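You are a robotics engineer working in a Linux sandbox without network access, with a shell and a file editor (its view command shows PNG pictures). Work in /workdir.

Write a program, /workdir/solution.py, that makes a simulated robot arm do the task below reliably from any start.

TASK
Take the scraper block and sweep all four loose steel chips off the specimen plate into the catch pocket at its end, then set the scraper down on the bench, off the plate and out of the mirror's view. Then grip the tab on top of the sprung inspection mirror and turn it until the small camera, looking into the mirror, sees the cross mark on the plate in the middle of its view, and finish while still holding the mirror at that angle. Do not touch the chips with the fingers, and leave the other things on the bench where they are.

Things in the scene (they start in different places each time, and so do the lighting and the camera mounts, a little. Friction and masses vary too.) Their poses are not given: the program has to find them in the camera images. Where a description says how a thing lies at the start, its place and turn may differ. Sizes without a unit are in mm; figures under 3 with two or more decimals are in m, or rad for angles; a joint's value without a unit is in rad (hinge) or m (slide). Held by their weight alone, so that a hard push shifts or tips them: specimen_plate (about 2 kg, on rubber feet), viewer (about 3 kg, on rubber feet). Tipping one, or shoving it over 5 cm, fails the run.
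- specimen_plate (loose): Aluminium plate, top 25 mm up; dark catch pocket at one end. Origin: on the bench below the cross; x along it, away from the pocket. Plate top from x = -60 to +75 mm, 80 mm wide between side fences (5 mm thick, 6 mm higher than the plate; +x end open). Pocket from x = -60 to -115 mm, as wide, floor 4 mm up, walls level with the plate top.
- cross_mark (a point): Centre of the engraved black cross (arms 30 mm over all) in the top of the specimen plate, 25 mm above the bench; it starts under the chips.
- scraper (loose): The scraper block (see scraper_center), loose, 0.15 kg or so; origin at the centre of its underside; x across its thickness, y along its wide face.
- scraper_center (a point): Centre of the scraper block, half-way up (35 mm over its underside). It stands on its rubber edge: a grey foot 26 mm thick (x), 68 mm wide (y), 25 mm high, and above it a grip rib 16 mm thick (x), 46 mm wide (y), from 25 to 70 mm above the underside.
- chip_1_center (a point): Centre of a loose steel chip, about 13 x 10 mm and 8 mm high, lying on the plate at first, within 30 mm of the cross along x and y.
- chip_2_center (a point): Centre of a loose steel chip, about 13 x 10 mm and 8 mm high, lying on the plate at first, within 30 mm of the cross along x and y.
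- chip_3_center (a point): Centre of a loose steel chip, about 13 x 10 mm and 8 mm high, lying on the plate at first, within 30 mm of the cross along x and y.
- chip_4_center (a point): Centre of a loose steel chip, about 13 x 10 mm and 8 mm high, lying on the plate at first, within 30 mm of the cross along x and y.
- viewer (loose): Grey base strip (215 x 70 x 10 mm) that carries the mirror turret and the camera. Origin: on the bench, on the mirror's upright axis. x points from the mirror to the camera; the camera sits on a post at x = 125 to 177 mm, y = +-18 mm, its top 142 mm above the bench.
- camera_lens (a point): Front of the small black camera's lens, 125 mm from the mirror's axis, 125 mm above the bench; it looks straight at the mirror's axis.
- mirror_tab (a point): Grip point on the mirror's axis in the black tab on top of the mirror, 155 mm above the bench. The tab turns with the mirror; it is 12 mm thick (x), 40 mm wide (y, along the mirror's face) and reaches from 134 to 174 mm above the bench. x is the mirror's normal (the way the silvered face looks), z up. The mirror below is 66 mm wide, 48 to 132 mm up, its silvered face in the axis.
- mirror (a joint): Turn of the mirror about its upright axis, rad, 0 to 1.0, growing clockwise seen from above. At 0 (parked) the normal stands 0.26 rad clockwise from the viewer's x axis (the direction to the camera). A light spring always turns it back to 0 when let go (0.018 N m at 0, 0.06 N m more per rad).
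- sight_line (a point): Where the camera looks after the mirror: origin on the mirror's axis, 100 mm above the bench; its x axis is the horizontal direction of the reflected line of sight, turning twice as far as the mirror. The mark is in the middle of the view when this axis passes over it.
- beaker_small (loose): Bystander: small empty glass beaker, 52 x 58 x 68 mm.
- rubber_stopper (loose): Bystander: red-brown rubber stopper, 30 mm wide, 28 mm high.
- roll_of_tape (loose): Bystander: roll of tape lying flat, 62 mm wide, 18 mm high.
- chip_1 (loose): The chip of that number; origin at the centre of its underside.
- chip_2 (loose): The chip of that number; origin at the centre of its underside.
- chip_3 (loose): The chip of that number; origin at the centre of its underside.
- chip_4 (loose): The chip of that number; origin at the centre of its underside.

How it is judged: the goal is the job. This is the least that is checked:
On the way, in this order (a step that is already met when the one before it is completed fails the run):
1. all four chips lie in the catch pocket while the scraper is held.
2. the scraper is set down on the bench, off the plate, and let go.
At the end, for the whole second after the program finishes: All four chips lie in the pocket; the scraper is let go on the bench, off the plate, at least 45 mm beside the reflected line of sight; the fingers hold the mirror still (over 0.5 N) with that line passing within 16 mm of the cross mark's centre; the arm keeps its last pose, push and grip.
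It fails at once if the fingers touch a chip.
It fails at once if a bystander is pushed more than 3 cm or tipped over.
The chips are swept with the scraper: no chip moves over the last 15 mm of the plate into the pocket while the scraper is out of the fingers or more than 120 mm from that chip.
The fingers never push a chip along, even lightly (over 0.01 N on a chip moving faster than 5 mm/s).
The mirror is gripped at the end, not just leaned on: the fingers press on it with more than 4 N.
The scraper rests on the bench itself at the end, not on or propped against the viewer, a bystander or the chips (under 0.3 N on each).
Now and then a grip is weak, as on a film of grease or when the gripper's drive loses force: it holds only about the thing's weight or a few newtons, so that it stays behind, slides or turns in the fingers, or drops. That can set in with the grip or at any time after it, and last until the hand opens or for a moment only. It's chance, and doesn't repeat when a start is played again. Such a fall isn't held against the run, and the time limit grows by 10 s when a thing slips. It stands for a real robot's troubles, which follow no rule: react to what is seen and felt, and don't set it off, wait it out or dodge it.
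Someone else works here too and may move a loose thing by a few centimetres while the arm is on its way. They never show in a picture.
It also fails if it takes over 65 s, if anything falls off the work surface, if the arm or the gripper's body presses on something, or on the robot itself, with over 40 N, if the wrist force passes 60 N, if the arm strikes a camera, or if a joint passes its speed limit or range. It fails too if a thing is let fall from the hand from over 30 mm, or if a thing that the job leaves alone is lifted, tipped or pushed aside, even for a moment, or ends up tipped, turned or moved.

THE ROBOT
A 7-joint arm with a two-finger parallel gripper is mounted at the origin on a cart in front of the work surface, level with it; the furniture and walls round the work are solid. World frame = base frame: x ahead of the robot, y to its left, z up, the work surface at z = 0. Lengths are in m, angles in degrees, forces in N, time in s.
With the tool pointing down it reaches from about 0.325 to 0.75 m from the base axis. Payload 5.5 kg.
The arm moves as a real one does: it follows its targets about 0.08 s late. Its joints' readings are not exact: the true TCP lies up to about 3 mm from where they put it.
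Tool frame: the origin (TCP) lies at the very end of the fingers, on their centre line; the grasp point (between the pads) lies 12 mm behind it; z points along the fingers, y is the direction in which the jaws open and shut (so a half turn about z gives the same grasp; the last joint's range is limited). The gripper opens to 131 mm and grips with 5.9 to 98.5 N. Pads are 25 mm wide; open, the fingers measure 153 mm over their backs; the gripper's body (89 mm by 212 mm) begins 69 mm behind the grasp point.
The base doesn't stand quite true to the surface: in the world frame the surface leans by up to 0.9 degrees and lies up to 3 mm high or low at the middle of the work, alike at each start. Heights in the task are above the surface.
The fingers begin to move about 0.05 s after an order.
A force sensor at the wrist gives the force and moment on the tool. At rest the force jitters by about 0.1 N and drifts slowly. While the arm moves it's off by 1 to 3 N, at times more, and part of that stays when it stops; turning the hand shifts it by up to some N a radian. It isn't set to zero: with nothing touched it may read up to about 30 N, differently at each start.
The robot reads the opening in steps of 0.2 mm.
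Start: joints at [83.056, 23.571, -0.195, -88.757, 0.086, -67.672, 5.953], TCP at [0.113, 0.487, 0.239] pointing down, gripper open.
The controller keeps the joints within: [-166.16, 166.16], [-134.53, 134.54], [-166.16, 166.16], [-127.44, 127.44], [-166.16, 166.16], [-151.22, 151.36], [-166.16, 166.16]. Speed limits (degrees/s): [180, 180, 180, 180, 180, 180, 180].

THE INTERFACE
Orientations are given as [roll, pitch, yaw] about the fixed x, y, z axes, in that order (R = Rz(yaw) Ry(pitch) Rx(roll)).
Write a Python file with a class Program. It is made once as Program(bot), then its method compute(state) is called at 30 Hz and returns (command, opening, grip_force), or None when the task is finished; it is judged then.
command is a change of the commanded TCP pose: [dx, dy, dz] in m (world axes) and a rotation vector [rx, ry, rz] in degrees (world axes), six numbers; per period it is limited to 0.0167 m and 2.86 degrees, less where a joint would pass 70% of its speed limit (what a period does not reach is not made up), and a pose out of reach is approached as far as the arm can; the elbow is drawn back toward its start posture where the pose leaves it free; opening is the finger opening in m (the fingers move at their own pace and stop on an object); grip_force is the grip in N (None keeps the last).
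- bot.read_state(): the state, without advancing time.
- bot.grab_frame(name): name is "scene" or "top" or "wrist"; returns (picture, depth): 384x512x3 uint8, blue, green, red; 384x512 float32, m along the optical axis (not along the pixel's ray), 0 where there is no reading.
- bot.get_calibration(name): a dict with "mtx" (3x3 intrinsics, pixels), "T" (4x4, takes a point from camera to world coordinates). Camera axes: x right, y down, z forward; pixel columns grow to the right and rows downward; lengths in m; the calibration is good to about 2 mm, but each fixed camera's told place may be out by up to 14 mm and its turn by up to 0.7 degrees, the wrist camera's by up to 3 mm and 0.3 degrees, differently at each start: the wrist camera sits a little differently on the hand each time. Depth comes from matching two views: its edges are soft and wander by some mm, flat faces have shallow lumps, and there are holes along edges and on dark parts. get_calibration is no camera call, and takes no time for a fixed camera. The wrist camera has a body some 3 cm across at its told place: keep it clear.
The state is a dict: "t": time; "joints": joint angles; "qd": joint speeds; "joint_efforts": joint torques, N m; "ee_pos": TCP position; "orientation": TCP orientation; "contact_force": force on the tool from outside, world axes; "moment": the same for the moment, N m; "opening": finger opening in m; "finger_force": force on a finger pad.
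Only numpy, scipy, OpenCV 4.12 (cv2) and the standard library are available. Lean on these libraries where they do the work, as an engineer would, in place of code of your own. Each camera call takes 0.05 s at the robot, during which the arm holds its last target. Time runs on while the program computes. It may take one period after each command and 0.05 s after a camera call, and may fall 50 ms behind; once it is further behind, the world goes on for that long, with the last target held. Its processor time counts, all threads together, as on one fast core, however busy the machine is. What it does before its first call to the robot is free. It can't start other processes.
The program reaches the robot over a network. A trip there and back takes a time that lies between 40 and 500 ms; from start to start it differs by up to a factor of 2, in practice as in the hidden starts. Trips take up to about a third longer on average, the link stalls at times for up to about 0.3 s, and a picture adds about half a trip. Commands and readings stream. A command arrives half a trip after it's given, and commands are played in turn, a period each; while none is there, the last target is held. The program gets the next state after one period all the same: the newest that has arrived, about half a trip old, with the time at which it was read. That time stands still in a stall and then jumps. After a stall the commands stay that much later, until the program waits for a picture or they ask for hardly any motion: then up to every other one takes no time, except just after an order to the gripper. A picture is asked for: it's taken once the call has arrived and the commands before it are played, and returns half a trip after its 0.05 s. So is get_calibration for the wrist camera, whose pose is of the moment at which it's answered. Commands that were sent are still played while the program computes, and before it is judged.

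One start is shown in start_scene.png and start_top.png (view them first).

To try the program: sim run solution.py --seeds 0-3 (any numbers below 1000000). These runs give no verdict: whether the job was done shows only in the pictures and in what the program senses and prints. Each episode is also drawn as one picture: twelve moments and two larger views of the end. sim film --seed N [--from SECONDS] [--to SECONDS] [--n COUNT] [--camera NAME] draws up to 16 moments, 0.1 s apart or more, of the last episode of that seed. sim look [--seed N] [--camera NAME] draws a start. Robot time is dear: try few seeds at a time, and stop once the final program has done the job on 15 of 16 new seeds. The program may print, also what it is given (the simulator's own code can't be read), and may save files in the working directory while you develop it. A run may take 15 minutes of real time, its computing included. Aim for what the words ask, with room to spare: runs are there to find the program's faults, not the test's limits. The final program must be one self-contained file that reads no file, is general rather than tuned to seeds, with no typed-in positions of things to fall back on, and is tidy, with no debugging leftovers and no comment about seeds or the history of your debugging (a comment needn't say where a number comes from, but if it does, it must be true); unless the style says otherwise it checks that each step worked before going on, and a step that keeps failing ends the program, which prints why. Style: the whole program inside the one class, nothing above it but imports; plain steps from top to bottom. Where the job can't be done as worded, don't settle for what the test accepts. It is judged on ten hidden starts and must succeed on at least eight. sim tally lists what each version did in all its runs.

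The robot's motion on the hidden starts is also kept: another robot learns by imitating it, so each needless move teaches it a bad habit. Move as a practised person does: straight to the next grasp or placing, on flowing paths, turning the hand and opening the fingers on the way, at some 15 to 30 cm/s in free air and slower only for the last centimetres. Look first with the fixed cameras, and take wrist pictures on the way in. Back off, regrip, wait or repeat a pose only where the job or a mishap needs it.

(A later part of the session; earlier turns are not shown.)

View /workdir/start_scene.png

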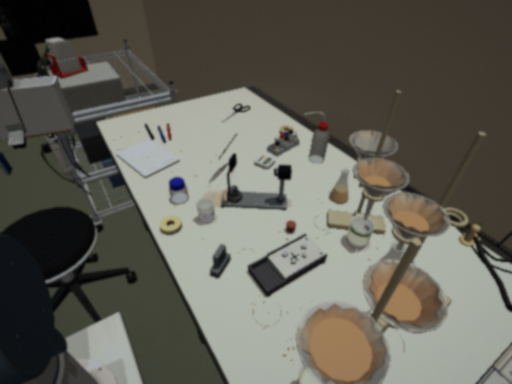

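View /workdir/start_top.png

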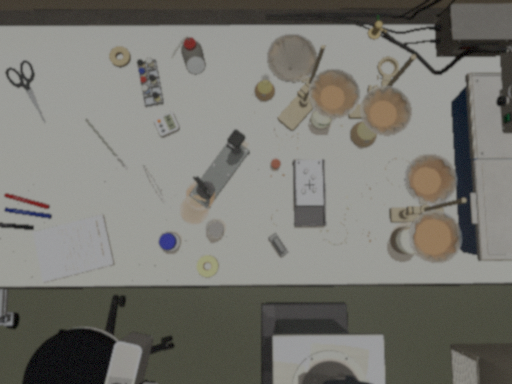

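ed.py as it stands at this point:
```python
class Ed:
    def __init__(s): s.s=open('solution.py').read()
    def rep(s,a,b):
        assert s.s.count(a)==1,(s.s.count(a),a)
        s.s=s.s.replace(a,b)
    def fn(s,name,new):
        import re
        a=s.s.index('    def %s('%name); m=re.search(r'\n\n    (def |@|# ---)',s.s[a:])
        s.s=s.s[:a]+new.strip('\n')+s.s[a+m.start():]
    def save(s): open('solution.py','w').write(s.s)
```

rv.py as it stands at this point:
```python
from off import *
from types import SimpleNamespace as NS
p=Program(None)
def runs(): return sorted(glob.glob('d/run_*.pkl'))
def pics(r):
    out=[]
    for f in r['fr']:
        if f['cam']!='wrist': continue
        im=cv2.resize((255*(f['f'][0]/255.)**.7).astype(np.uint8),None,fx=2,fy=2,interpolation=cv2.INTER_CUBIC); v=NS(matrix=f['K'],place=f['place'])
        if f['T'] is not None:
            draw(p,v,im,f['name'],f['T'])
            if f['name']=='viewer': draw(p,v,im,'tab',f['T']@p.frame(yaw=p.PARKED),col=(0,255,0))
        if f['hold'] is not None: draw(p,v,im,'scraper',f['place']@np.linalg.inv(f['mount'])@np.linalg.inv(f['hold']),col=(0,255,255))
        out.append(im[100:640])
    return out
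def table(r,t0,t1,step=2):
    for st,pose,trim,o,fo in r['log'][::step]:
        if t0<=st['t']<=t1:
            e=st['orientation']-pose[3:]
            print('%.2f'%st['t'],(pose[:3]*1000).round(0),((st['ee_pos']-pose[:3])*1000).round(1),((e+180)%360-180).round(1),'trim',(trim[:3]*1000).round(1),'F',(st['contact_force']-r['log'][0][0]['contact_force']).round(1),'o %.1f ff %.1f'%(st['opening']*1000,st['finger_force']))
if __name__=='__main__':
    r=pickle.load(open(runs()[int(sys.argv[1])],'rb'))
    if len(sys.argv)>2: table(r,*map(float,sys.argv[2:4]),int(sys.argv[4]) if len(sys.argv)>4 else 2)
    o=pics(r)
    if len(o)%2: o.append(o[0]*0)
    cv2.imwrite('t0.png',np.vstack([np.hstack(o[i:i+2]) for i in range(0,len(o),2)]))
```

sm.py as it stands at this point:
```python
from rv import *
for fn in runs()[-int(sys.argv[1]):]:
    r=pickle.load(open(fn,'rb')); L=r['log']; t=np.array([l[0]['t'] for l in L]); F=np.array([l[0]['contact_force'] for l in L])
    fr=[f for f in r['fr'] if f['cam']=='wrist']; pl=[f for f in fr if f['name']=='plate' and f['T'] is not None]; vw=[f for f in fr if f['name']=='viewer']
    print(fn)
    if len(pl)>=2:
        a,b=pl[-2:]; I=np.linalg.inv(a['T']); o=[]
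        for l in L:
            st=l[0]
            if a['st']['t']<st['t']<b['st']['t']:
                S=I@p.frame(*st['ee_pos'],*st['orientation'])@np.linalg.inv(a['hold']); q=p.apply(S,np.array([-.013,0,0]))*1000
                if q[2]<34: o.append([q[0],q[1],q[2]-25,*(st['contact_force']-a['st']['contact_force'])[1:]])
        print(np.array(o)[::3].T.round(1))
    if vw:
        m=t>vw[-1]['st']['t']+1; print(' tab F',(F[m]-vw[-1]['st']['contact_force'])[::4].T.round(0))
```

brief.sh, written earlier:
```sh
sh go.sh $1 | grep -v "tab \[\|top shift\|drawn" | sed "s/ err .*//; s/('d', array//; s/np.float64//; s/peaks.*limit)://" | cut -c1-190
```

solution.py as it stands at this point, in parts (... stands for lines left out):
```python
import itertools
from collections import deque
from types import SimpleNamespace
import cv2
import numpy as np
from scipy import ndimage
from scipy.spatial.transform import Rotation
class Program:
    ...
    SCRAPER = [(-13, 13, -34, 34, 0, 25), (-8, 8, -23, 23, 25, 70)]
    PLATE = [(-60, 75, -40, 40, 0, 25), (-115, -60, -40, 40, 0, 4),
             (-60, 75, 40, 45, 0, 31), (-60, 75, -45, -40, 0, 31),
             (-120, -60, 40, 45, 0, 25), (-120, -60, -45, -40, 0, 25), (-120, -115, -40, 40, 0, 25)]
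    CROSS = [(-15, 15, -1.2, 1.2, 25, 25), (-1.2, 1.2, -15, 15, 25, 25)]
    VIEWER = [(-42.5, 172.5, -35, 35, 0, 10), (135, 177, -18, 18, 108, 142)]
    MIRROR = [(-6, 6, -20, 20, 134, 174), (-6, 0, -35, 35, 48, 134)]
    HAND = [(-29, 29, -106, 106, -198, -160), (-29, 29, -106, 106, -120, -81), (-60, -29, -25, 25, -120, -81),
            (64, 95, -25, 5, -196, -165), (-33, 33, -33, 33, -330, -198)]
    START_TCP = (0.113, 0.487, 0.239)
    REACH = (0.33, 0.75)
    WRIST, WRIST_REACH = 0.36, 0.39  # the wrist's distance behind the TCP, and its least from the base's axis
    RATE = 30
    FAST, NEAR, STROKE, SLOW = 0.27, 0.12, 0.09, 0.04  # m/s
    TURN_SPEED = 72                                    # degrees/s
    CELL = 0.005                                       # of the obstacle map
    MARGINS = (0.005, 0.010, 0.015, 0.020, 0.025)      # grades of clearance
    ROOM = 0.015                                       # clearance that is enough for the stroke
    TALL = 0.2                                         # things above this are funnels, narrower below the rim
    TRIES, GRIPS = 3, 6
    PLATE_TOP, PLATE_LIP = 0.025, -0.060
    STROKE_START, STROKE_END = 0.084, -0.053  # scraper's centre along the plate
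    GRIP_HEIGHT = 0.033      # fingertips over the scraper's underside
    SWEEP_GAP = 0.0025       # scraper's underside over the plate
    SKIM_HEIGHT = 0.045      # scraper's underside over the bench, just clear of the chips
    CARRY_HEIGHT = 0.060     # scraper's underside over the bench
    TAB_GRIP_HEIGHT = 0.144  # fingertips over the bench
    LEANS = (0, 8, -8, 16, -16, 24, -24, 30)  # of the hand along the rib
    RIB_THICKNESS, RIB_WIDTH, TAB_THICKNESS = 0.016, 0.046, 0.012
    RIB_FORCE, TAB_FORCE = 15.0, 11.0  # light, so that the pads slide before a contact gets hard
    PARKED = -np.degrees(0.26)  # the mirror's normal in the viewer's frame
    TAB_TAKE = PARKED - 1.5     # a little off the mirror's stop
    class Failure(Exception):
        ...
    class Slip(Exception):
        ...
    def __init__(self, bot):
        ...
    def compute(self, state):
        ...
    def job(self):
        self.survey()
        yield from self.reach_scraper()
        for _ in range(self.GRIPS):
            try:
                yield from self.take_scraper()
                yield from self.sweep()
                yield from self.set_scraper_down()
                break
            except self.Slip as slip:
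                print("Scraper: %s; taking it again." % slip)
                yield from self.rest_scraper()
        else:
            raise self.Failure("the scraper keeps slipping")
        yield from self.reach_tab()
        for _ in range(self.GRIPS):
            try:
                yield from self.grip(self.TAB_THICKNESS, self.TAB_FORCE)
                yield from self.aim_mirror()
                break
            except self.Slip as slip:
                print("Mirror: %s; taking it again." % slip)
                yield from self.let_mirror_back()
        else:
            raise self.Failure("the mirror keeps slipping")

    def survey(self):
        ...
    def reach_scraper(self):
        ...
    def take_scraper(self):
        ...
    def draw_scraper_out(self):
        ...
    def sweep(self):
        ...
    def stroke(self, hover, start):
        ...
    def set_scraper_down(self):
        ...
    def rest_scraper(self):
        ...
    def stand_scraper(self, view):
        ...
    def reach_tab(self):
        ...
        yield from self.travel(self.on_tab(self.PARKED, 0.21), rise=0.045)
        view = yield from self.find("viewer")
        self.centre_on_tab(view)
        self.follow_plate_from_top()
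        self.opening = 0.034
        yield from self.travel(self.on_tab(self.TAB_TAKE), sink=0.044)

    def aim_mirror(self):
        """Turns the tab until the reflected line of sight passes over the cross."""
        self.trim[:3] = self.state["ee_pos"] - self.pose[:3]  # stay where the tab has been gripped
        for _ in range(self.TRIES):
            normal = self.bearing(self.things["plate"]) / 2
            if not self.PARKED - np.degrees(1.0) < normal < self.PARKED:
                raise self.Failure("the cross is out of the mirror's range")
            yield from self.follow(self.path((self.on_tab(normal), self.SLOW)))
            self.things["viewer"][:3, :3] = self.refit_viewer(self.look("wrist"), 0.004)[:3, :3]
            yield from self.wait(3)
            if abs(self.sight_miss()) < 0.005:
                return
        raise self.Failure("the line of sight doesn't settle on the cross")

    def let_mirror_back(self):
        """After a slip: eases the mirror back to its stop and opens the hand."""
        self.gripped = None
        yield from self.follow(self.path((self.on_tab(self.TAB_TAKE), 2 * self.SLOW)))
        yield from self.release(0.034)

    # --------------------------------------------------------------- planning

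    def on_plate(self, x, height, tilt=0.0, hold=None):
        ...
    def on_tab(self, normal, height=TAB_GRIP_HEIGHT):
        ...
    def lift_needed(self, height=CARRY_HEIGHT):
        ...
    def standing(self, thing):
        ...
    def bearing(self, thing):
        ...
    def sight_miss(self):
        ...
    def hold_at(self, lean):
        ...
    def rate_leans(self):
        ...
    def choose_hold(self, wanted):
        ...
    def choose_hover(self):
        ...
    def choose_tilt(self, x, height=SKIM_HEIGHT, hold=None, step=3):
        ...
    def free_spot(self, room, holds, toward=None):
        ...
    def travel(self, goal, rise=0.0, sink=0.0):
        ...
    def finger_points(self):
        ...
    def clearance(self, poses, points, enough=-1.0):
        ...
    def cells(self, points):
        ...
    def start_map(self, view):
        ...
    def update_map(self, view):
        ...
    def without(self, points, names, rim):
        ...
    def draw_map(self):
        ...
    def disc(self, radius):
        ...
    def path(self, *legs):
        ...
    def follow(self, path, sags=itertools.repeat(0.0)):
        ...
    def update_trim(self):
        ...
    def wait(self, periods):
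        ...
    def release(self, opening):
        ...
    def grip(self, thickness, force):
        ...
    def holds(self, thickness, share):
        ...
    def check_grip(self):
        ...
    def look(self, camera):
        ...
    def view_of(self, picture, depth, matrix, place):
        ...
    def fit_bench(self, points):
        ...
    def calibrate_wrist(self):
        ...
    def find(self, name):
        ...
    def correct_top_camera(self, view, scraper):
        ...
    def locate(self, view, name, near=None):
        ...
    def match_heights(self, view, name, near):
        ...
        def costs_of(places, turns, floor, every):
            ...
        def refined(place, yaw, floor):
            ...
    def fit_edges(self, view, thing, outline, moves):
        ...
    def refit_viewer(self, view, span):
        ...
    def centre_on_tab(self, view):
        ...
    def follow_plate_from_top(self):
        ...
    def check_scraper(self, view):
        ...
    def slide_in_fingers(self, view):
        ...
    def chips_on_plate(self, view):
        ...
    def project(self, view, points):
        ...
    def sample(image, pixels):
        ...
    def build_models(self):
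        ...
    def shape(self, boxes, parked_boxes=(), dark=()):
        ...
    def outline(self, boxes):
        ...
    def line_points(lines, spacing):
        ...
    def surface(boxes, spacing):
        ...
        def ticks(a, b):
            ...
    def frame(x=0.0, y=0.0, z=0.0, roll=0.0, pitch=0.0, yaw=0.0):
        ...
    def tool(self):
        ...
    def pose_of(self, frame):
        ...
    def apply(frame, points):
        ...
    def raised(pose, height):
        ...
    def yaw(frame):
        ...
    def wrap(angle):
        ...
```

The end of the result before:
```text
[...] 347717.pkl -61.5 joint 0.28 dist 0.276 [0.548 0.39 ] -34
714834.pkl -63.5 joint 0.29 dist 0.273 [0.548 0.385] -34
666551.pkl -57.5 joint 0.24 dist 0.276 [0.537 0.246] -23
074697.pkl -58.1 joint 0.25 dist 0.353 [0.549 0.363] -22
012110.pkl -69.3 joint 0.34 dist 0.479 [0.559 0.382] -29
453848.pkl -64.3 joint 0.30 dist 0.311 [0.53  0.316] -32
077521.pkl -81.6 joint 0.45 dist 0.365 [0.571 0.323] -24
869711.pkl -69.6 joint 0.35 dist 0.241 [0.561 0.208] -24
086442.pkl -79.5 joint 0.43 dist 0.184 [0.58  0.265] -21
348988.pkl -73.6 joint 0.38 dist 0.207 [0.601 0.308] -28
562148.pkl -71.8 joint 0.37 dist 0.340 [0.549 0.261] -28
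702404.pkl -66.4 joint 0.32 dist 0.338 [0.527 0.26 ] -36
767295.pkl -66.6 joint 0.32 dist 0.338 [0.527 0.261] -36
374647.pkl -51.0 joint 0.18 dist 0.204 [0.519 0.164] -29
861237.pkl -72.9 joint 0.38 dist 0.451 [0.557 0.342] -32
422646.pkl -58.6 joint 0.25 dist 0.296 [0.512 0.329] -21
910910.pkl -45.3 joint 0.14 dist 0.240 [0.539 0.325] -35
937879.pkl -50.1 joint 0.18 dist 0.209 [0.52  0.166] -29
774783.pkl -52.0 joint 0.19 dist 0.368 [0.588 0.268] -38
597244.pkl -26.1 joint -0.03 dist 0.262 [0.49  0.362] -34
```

```bash
cd /workdir && python - <<'E'
from ed import Ed
e=Ed()
e.fn('aim_mirror','''
    def aim_mirror(self):
        """Turns the tab until the reflected line of sight passes over the cross."""
        self.trim[:3] = self.state["ee_pos"] - self.pose[:3]  # stay where the tab has been gripped
        for _ in range(self.TRIES):
            wanted = self.bearing(self.things["plate"]) / 2
            normal = np.clip(wanted, self.PARKED - np.degrees(1.0), self.PARKED)
            yield from self.follow(self.path((self.on_tab(normal), self.SLOW)))
            self.things["viewer"][:3, :3] = self.refit_viewer(self.look("wrist"), 0.004)[:3, :3]
            yield from self.wait(3)
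            miss = abs(self.sight_miss())
            if miss < 0.005:
                return
            if normal != wanted:
                raise self.Failure("the mirror is held at its stop, but the cross lies %.0f mm beyond" % (1000 * miss))
        raise self.Failure("the line of sight doesn't settle on the cross")
''')
e.save()
E
cat > ends.py <<'E'
import cv2,sys,glob,os,numpy as np
o=[]
for s in sys.argv[1:]:
    f=max(glob.glob('pics/film_*_%s.png'%s),key=os.path.getmtime); im=cv2.imread(f)
    t=cv2.resize(im[675:,600:][90:360,130:560],None,fx=1.75,fy=1.75,interpolation=cv2.INTER_CUBIC); cv2.putText(t,s,(10,40),0,1.2,(0,0,255),2); o.append(t)
while len(o)%2: o.append(o[0]*0)
cv2.imwrite('t0.png',np.vstack([np.hstack(o[i:i+2]) for i in range(0,len(o),2)]))
E
python ends.py 27 29 30 32 33 34
```

View /workdir/t0.png

View /workdir/pics/film_63_32.png

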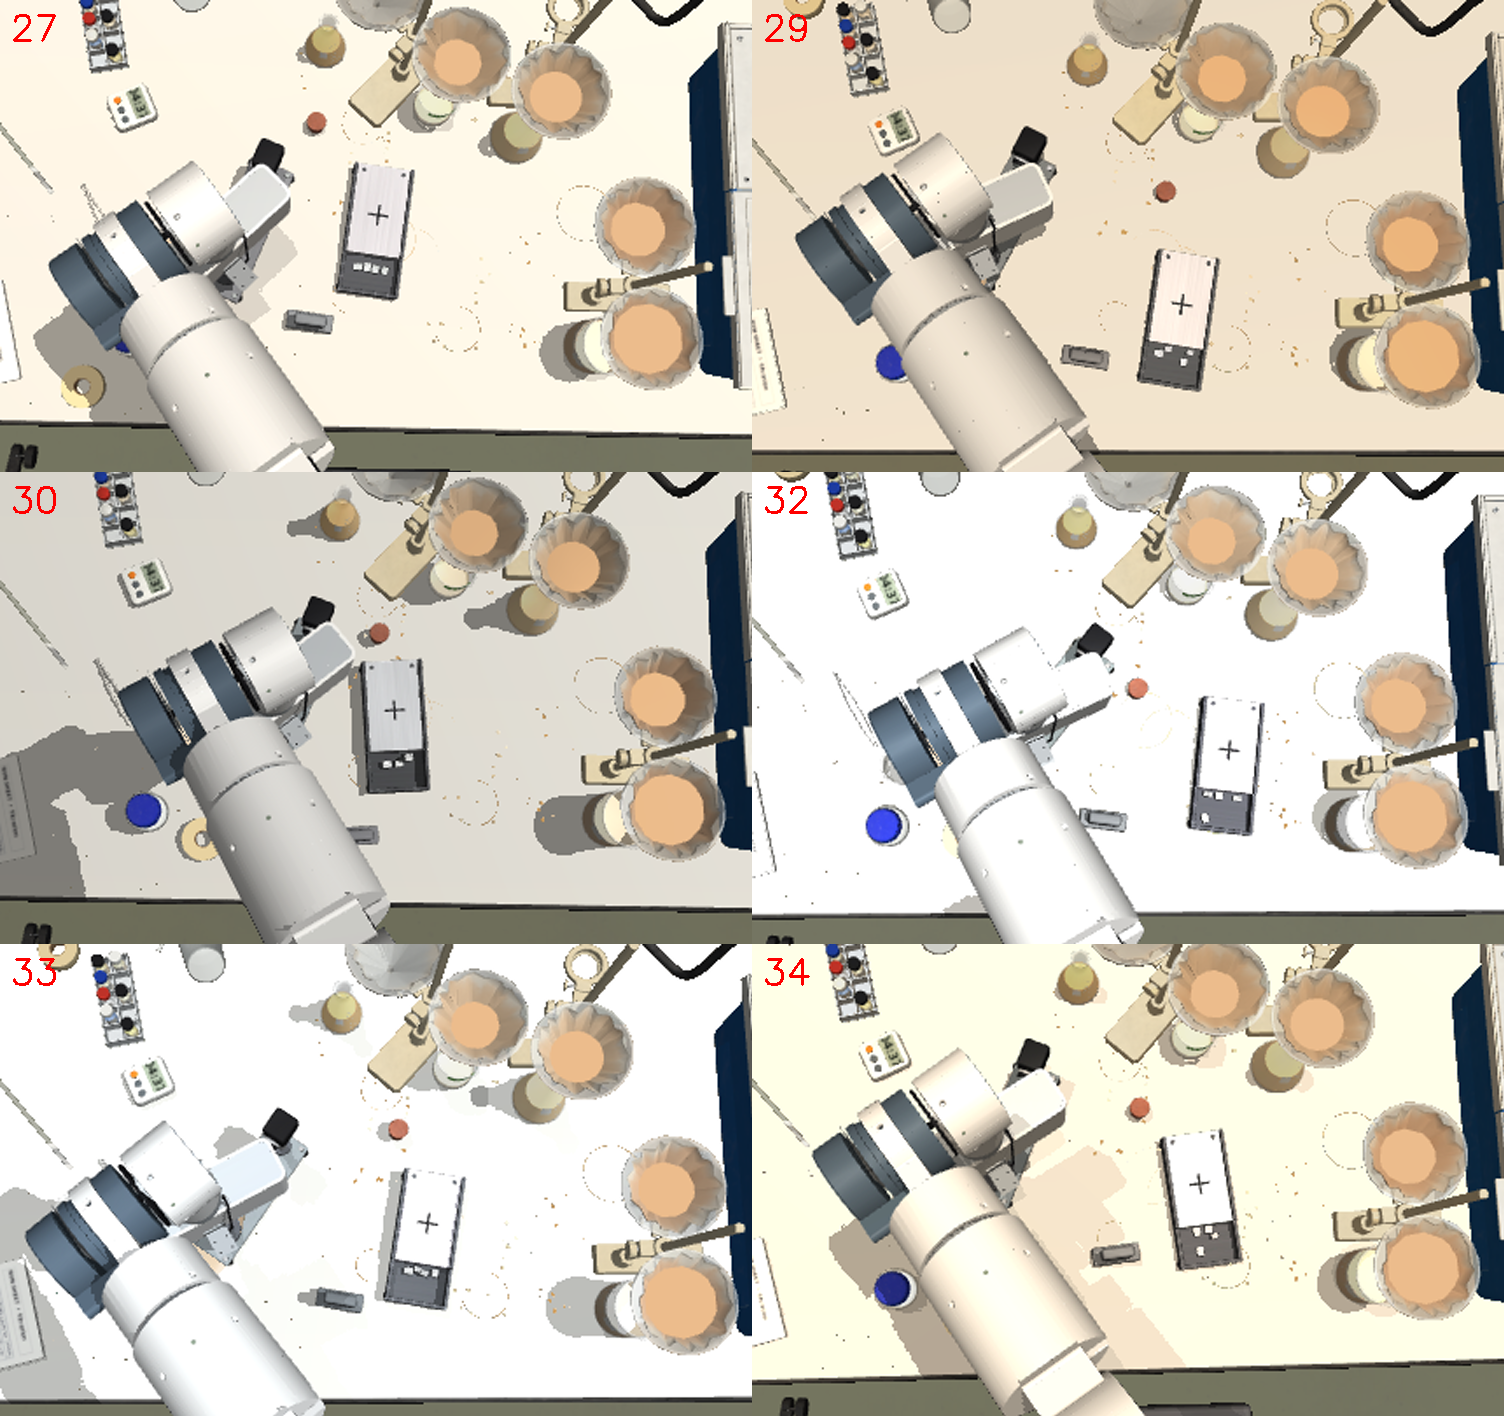

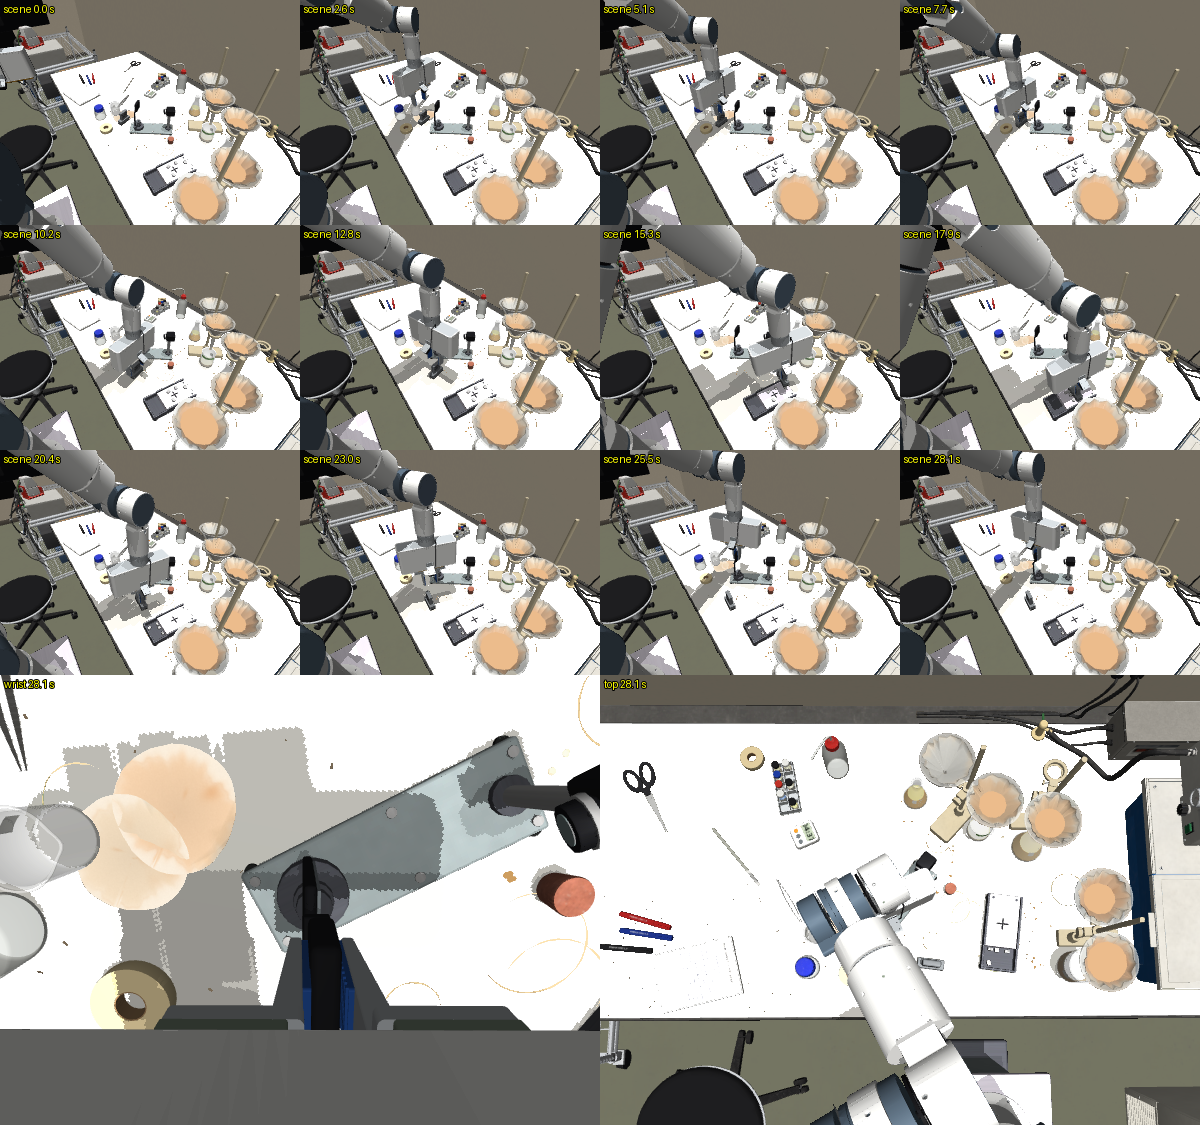

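```bash
cd /workdir && md5sum solution.py && sim run solution.py --seeds 28,35-42 | grep -v drawn | sed 's/peaks.*limit)://' | cut -c1-200; python ends.py 35 36 37 38 39 40 41 42
```

View /workdir/t0.png

```text
c4dbfce44fdb87d15845f2f9f0991fbd  solution.py
seed 28: ran (18.35 s, 0.97 s of it while the program computed)
   {'wrist_N': 23.8, 'joint_speed': 0.38}
  printed:
    Stopped: the mirror is held at its stop, but the cross lies 19 mm beyond
seed 35: ran (30.96 s, 1.09 s of it while the program computed)
   {'wrist_N': 22.85, 'joint_speed': 0.4}; upsets: ['scraper was moved 22 mm at 2.1 s']
  printed:
    Scraper: it catches on the plate; taking it again.
    Done: chips in the pocket, scraper on the bench, mirror held on the cross.
seed 36: ran (19.49 s, 0.72 s of it while the program computed)
   {'wrist_N': 19.73, 'joint_speed': 0.37}
  printed:
    Done: chips in the pocket, scraper on the bench, mirror held on the cross.
seed 37: ran (18.43 s, 0.81 s of it while the program computed)
   {'wrist_N': 17.72, 'joint_speed': 0.38}
  printed:
    Done: chips in the pocket, scraper on the bench, mirror held on the cross.
seed 38: ran (24.72 s, 1.08 s of it while the program computed)
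   {'wrist_N': 19.56, 'joint_speed': 0.45}; upsets: ['scraper was moved 34 mm at 1.3 s']
  printed:
    Scraper: it has slid in the fingers; taking it again.
    Done: chips in the pocket, scraper on the bench, mirror held on the cross.
seed 39: ran (22.06 s, 0.86 s of it while the program computed)
   {'wrist_N': 21.86, 'joint_speed': 0.5}
  printed:
    Done: chips in the pocket, scraper on the bench, mirror held on the cross.
seed 40: ran (18.94 s, 0.82 s of it while the program computed)
   {'wrist_N': 21.56, 'joint_speed': 0.32}
  printed:
    Done: chips in the pocket, scraper on the bench, mirror held on the cross.
seed 41: ran (18.22 s, 0.72 s of it while the program computed)
   {'wrist_N': 20.44, 'joint_speed': 0.39}; upsets: ['scraper was moved 15 mm at 1.5 s']
  printed:
    Done: chips in the pocket, scraper on the bench, mirror held on the cross.
seed 42: ran (19.64 s, 0.89 s of it while the program computed)
   {'wrist_N': 13.38, 'joint_speed': 0.5}
  printed:
    Done: chips in the pocket, scraper on the bench, mirror held on the cross.
9 run
```

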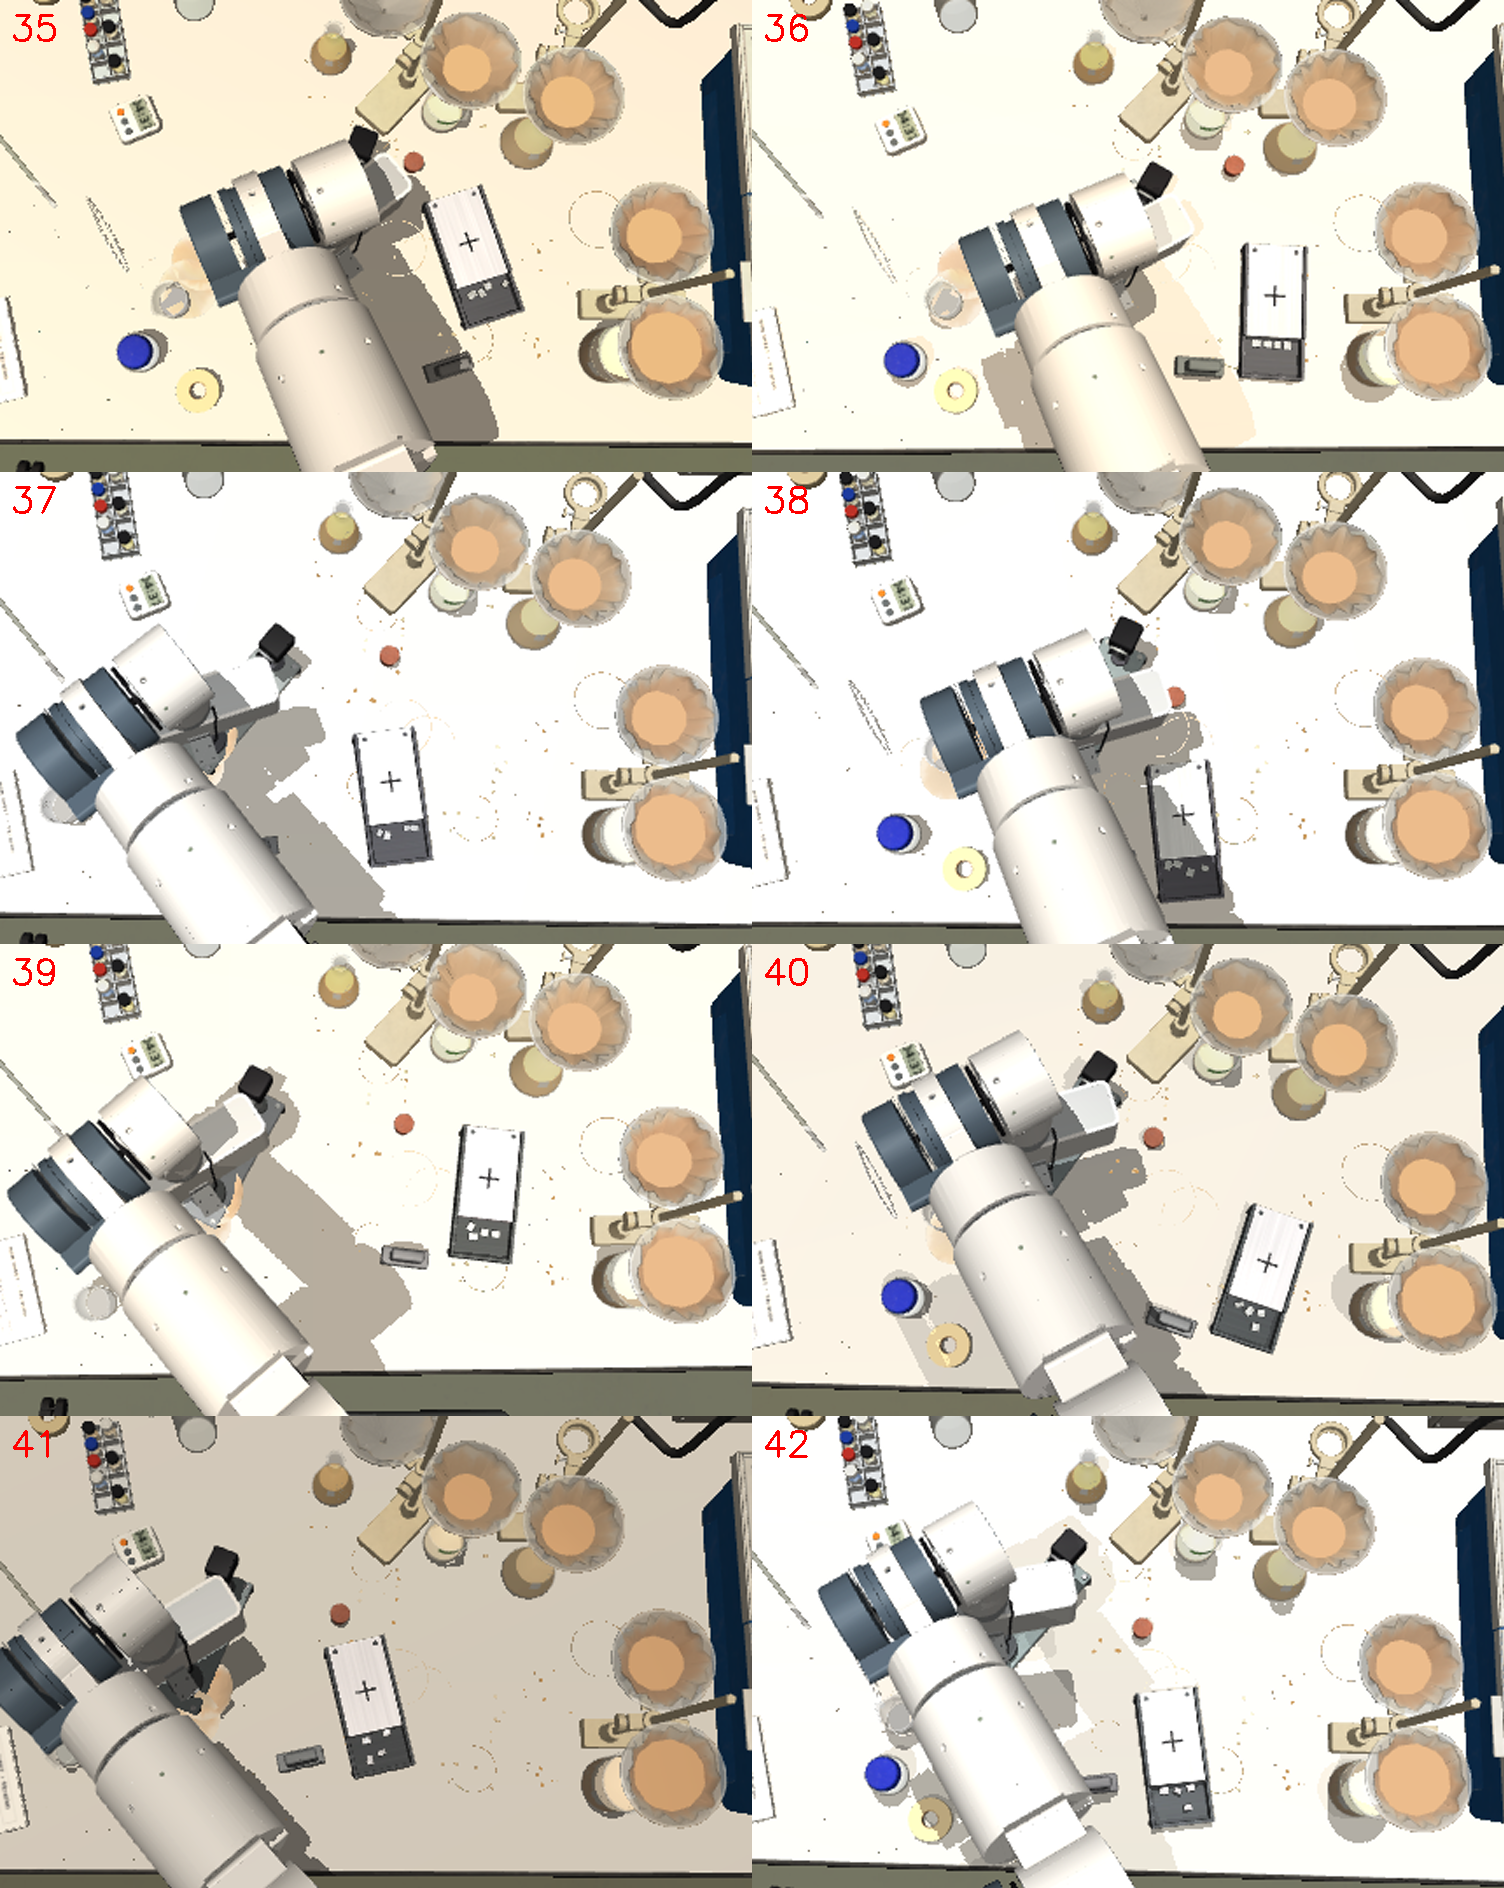

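```bash
cd /workdir && sim film --seed 35 --from 6 --to 21 --n 16 --camera wrist | tail -1
```

View /workdir/pics/part_5_35.png

```text
picture: /workdir/pics/part_5_35.png
```

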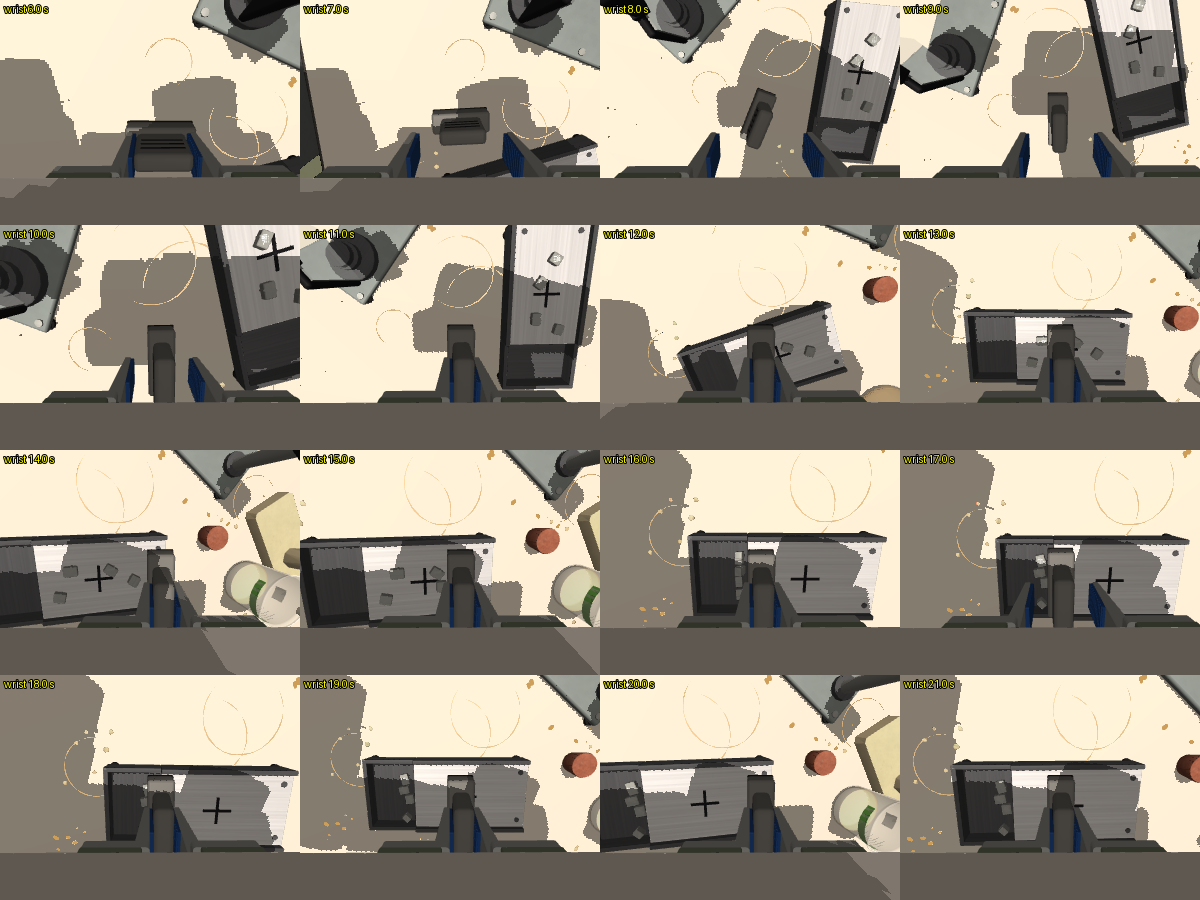

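```bash
cd /workdir && export OMP_NUM_THREADS=1; cat > drag.py <<'E'
from rv import *
from scipy.ndimage import minimum_filter1d
for fn in runs():
    r=pickle.load(open(fn,'rb')); L=r['log']
    pl=[f for f in r['fr'] if f['cam']=='wrist' and f['name']=='plate']
    for a,b in zip(pl,pl[1:]):
        if a['T'] is None: continue
        S=[l for l in L if a['st']['t']<l[0]['t']<b['st']['t']]
        if len(S)<30 or any(l[3]>0 for l in S): continue
        F=np.array([l[0]['contact_force']-a['st']['contact_force'] for l in S]); d=F@a['T'][:3,0]
        m=minimum_filter1d(d,4); i=m.argmax()
        print(fn[-10:],'max4 %.1f max %.1f at %.2f Fz %.1f maxFz %.1f'%(m.max(),d.max(),i/len(S),F[i,2],F[:,2].max()))
        if m.max()>4.5: print(np.c_[d,F[:,2]][::2].T.round(1))
E
python drag.py; sh brief.sh 35; python drag.py | tail -5; python sm.py 1
```

```text
347717.pkl max4 17.0 max 17.6 at 0.81 Fz 53.9 maxFz 54.6
[[-0.9 -0.8 -0.6 -0.5 -1.1  0.  -0.  -0.5 -0.9 -3.6 -4.1 -3.8 -3.9 -3.1  1.9  7.4  7.3  8.   8.   8.6 10.  10.  10.6 12.  12.4 12.5 13.2 14.5 14.8 15.2 16.1 16.6 17.  17.6 16.2  8.7 -1.6 -1.2 -0.4
   0.8]
 [-0.6 -0.5  0.5 -0.2  0.4  0.7 -1.1 -0.9 11.8 22.3 26.8 27.9 27.5 25.9 33.6 31.1 31.5 30.  32.  32.8 35.1 37.  39.  40.9 42.4 42.2 45.4 46.7 48.2 48.9 51.1 54.1 53.2 52.3 37.9 20.6  0.3  0.5 -0.2
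   0.3]]
998793.pkl max4 2.0 max 4.5 at 0.33 Fz 4.8 maxFz 25.9
666551.pkl max4 2.1 max 5.5 at 0.41 Fz 7.8 maxFz 7.8
074697.pkl max4 0.7 max 6.9 at 0.74 Fz 3.0 maxFz 3.6
012110.pkl max4 0.2 max 1.7 at 0.65 Fz -0.1 maxFz 1.5
453848.pkl max4 1.3 max 2.0 at 0.57 Fz -0.6 maxFz 2.0
077521.pkl max4 0.4 max 2.9 at 0.37 Fz -0.0 maxFz 1.6
088542.pkl max4 2.0 max 5.8 at 0.81 Fz 2.4 maxFz 3.7
247004.pkl max4 -0.1 max 3.3 at 0.62 Fz -1.8 maxFz 4.5
869711.pkl max4 0.9 max 2.4 at 0.86 Fz 0.3 maxFz 1.5
086442.pkl max4 0.6 max 2.2 at 0.11 Fz -0.3 maxFz 2.0
348988.pkl max4 1.4 max 4.1 at 0.36 Fz 2.0 maxFz 2.0
982711.pkl max4 12.8 max 13.7 at 0.46 Fz 7.8 maxFz 8.3
[[-0.2  0.  -0.1 -1.  -0.7 -0.5  0.6  0.4 -0.4 -0.1  0.3 -0.1 -0.2  0.   0.3 11.3 10.9 10.4  9.2  9.4 10.  12.6 13.7 13.1 11.1  9.4  9.5  9.9  8.5  8.6  9.   7.8  6.8  2.8  4.7  3.6  4.5  4.4  4.2
   3.9  2.7  2.7  2.1 -1.5  2.  -0.3 -0.7  0.3 -0. ]
 [-0.1 -0.2  0.   0.4  0.5 -0.3 -0.  -0.3 -0.3  0.6  0.3  0.1 -0.1 -0.6  0.1  5.   1.2  0.9  1.8  2.   3.3  6.8  8.3  8.1  6.9  6.1  4.1  1.9  0.6 -0.7 -1.9 -2.1 -2.9 -1.8 -2.6 -2.8 -2.8 -2.  -1.4
  -1.8 -2.4 -2.4 -0.1  0.1 -0.4 -0.4 -0.4 -0.4 -0.1]]
562148.pkl max4 1.0 max 1.6 at 0.69 Fz -1.4 maxFz 1.6
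707543.pkl max4 0.9 max 1.5 at 0.38 Fz 1.4 maxFz 1.4
727742.pkl max4 2.1 max 3.3 at 0.65 Fz 3.2 maxFz 4.4
702404.pkl max4 1.4 max 3.7 at 0.54 Fz 0.7 maxFz 0.9
767295.pkl max4 0.9 max 3.9 at 0.42 Fz 0.7 maxFz 4.9
089356.pkl max4 1.4 max 2.4 at 0.17 Fz -0.1 maxFz 1.2
422646.pkl max4 0.4 max 2.1 at 0.74 Fz -0.1 maxFz 1.7
910910.pkl max4 1.1 max 2.1 at 0.27 Fz -1.0 maxFz 0.5
754908.pkl max4 0.6 max 2.2 at 0.59 Fz 0.8 maxFz 2.3
937879.pkl max4 1.1 max 3.0 at 0.46 Fz 3.3 maxFz 3.3
774783.pkl max4 2.3 max 4.9 at 0.21 Fz 1.4 maxFz 3.9
971432.pkl max4 2.1 max 3.7 at 0.60 Fz 3.2 maxFz 14.8
874245.pkl max4 2.0 max 3.5 at 0.45 Fz 2.9 maxFz 9.1
224398.pkl max4 1.0 max 5.5 at 0.29 Fz -0.1 maxFz 16.7
597244.pkl max4 0.9 max 2.0 at 0.12 Fz 0.7 maxFz 2.5
544212.pkl max4 1.3 max 2.5 at 0.31 Fz 1.1 maxFz 2.4
seed 35: ran (25.12 s, 0.8 s of it while the program computed)
   {'wrist_N': 21.85, 'joint_speed': 0.45}; upsets: ['scraper was moved 22 mm at 2.0 s']
  printed:
      hold 0.046 0
    3.5 wrist scraper f0.51 ([  6.9, -18.6,  -9.1]), (5.2))
      refit [3.7 1.3] -0.14
      hold 0.046 0
    8.9 wrist scraper f0.68 ([-1.1, -0.3, -0.1]), (-0.0))
      refit [-0.5  0.4] 0.13
    13.0 wrist plate f0.66 ([ 5.3, -1.9,  0.2]), (-0.2))
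      rib [ 0.  -0.5  0. ]
      chips [-30.0, 15.0, 37.0, -40.0]
      stroke -0.005 0.064 [(15, 0.015), (0, 0.015), (0, 0.015)]
    16.9 wrist plate f0.66 ([ 0.1, -0.2, -0.2]), (-0.1))
      chips []
      rib [ 0.  -0.5  0. ]
    19.1 wrist scraper f0.63 ([-1. ,  0.9, -0.2]), (0.0))
    20.9 wrist viewer f0.68 ([-0.9,  1.5,  0.9]), (0.0))
    21.1 top plate f0.49 ([ 0. , -0. , -0.1]), (-0.3))
      refit [0.4 0.6] -0.00
    Done: chips in the pocket, scraper on the bench, mirror held on the cross.
    miss mm 0.0 open 0.01188 ff 11.0 t 23.7583
1 run
874245.pkl max4 2.0 max 3.5 at 0.45 Fz 2.9 maxFz 9.1
224398.pkl max4 1.0 max 5.5 at 0.29 Fz -0.1 maxFz 16.7
597244.pkl max4 0.9 max 2.0 at 0.12 Fz 0.7 maxFz 2.5
544212.pkl max4 1.3 max 2.5 at 0.31 Fz 1.1 maxFz 2.4
371576.pkl max4 0.7 max 14.3 at 0.80 Fz 17.3 maxFz 26.9
d/run_1799217516146371576.pkl
[[ 49.7  49.2  49.2  47.7  47.5  40.9  32.5  23.8  14.2   5.1  -6.1 -17.2 -26.  -34.  -41.5 -45.3 -53.5 -62.5 -67.2 -67.7 -67.7]
 [  0.3   0.5   0.5   0.8   0.4   0.4   0.7   1.4   1.4   1.2   0.5  -0.1  -0.6  -1.1  -2.1  -3.   -2.9  -2.5  -1.3  -0.    1.2]
 [  8.4   7.2   7.2   3.5   4.2   4.9   5.8   6.8   6.3   4.8   2.6   0.9   0.3   0.2   0.2   0.1   0.3  -0.1   0.2   2.4   6.5]
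 [ -0.8   0.1   0.1  -0.1  -0.4   0.1  -0.9  -0.    1.3   0.7  -0.8   1.2   0.8   0.6   1.2   7.8  -0.1   2.5   1.2   1.1  -0.6]
 [ -1.1  -1.   -1.   -0.1  -0.9  -0.    0.1   0.3  -0.7   0.2   1.4   0.4   0.1   2.5   4.5  17.3   3.7  11.8  -0.5  -0.7  -0.2]]
 tab F [[  0.  -0.   1.   1.  -0.  -4.  -5.  -5.  -2.   4.   6.   5.   6.]
 [ -0.   0.  -1.  -0.   0.   1.   1.   1.   1.   2.   1.   1.   1.]
 [  0.  -0.   1.   1.   4.  19.  20.  20.  14.   5.  -8. -10. -11.]]
```

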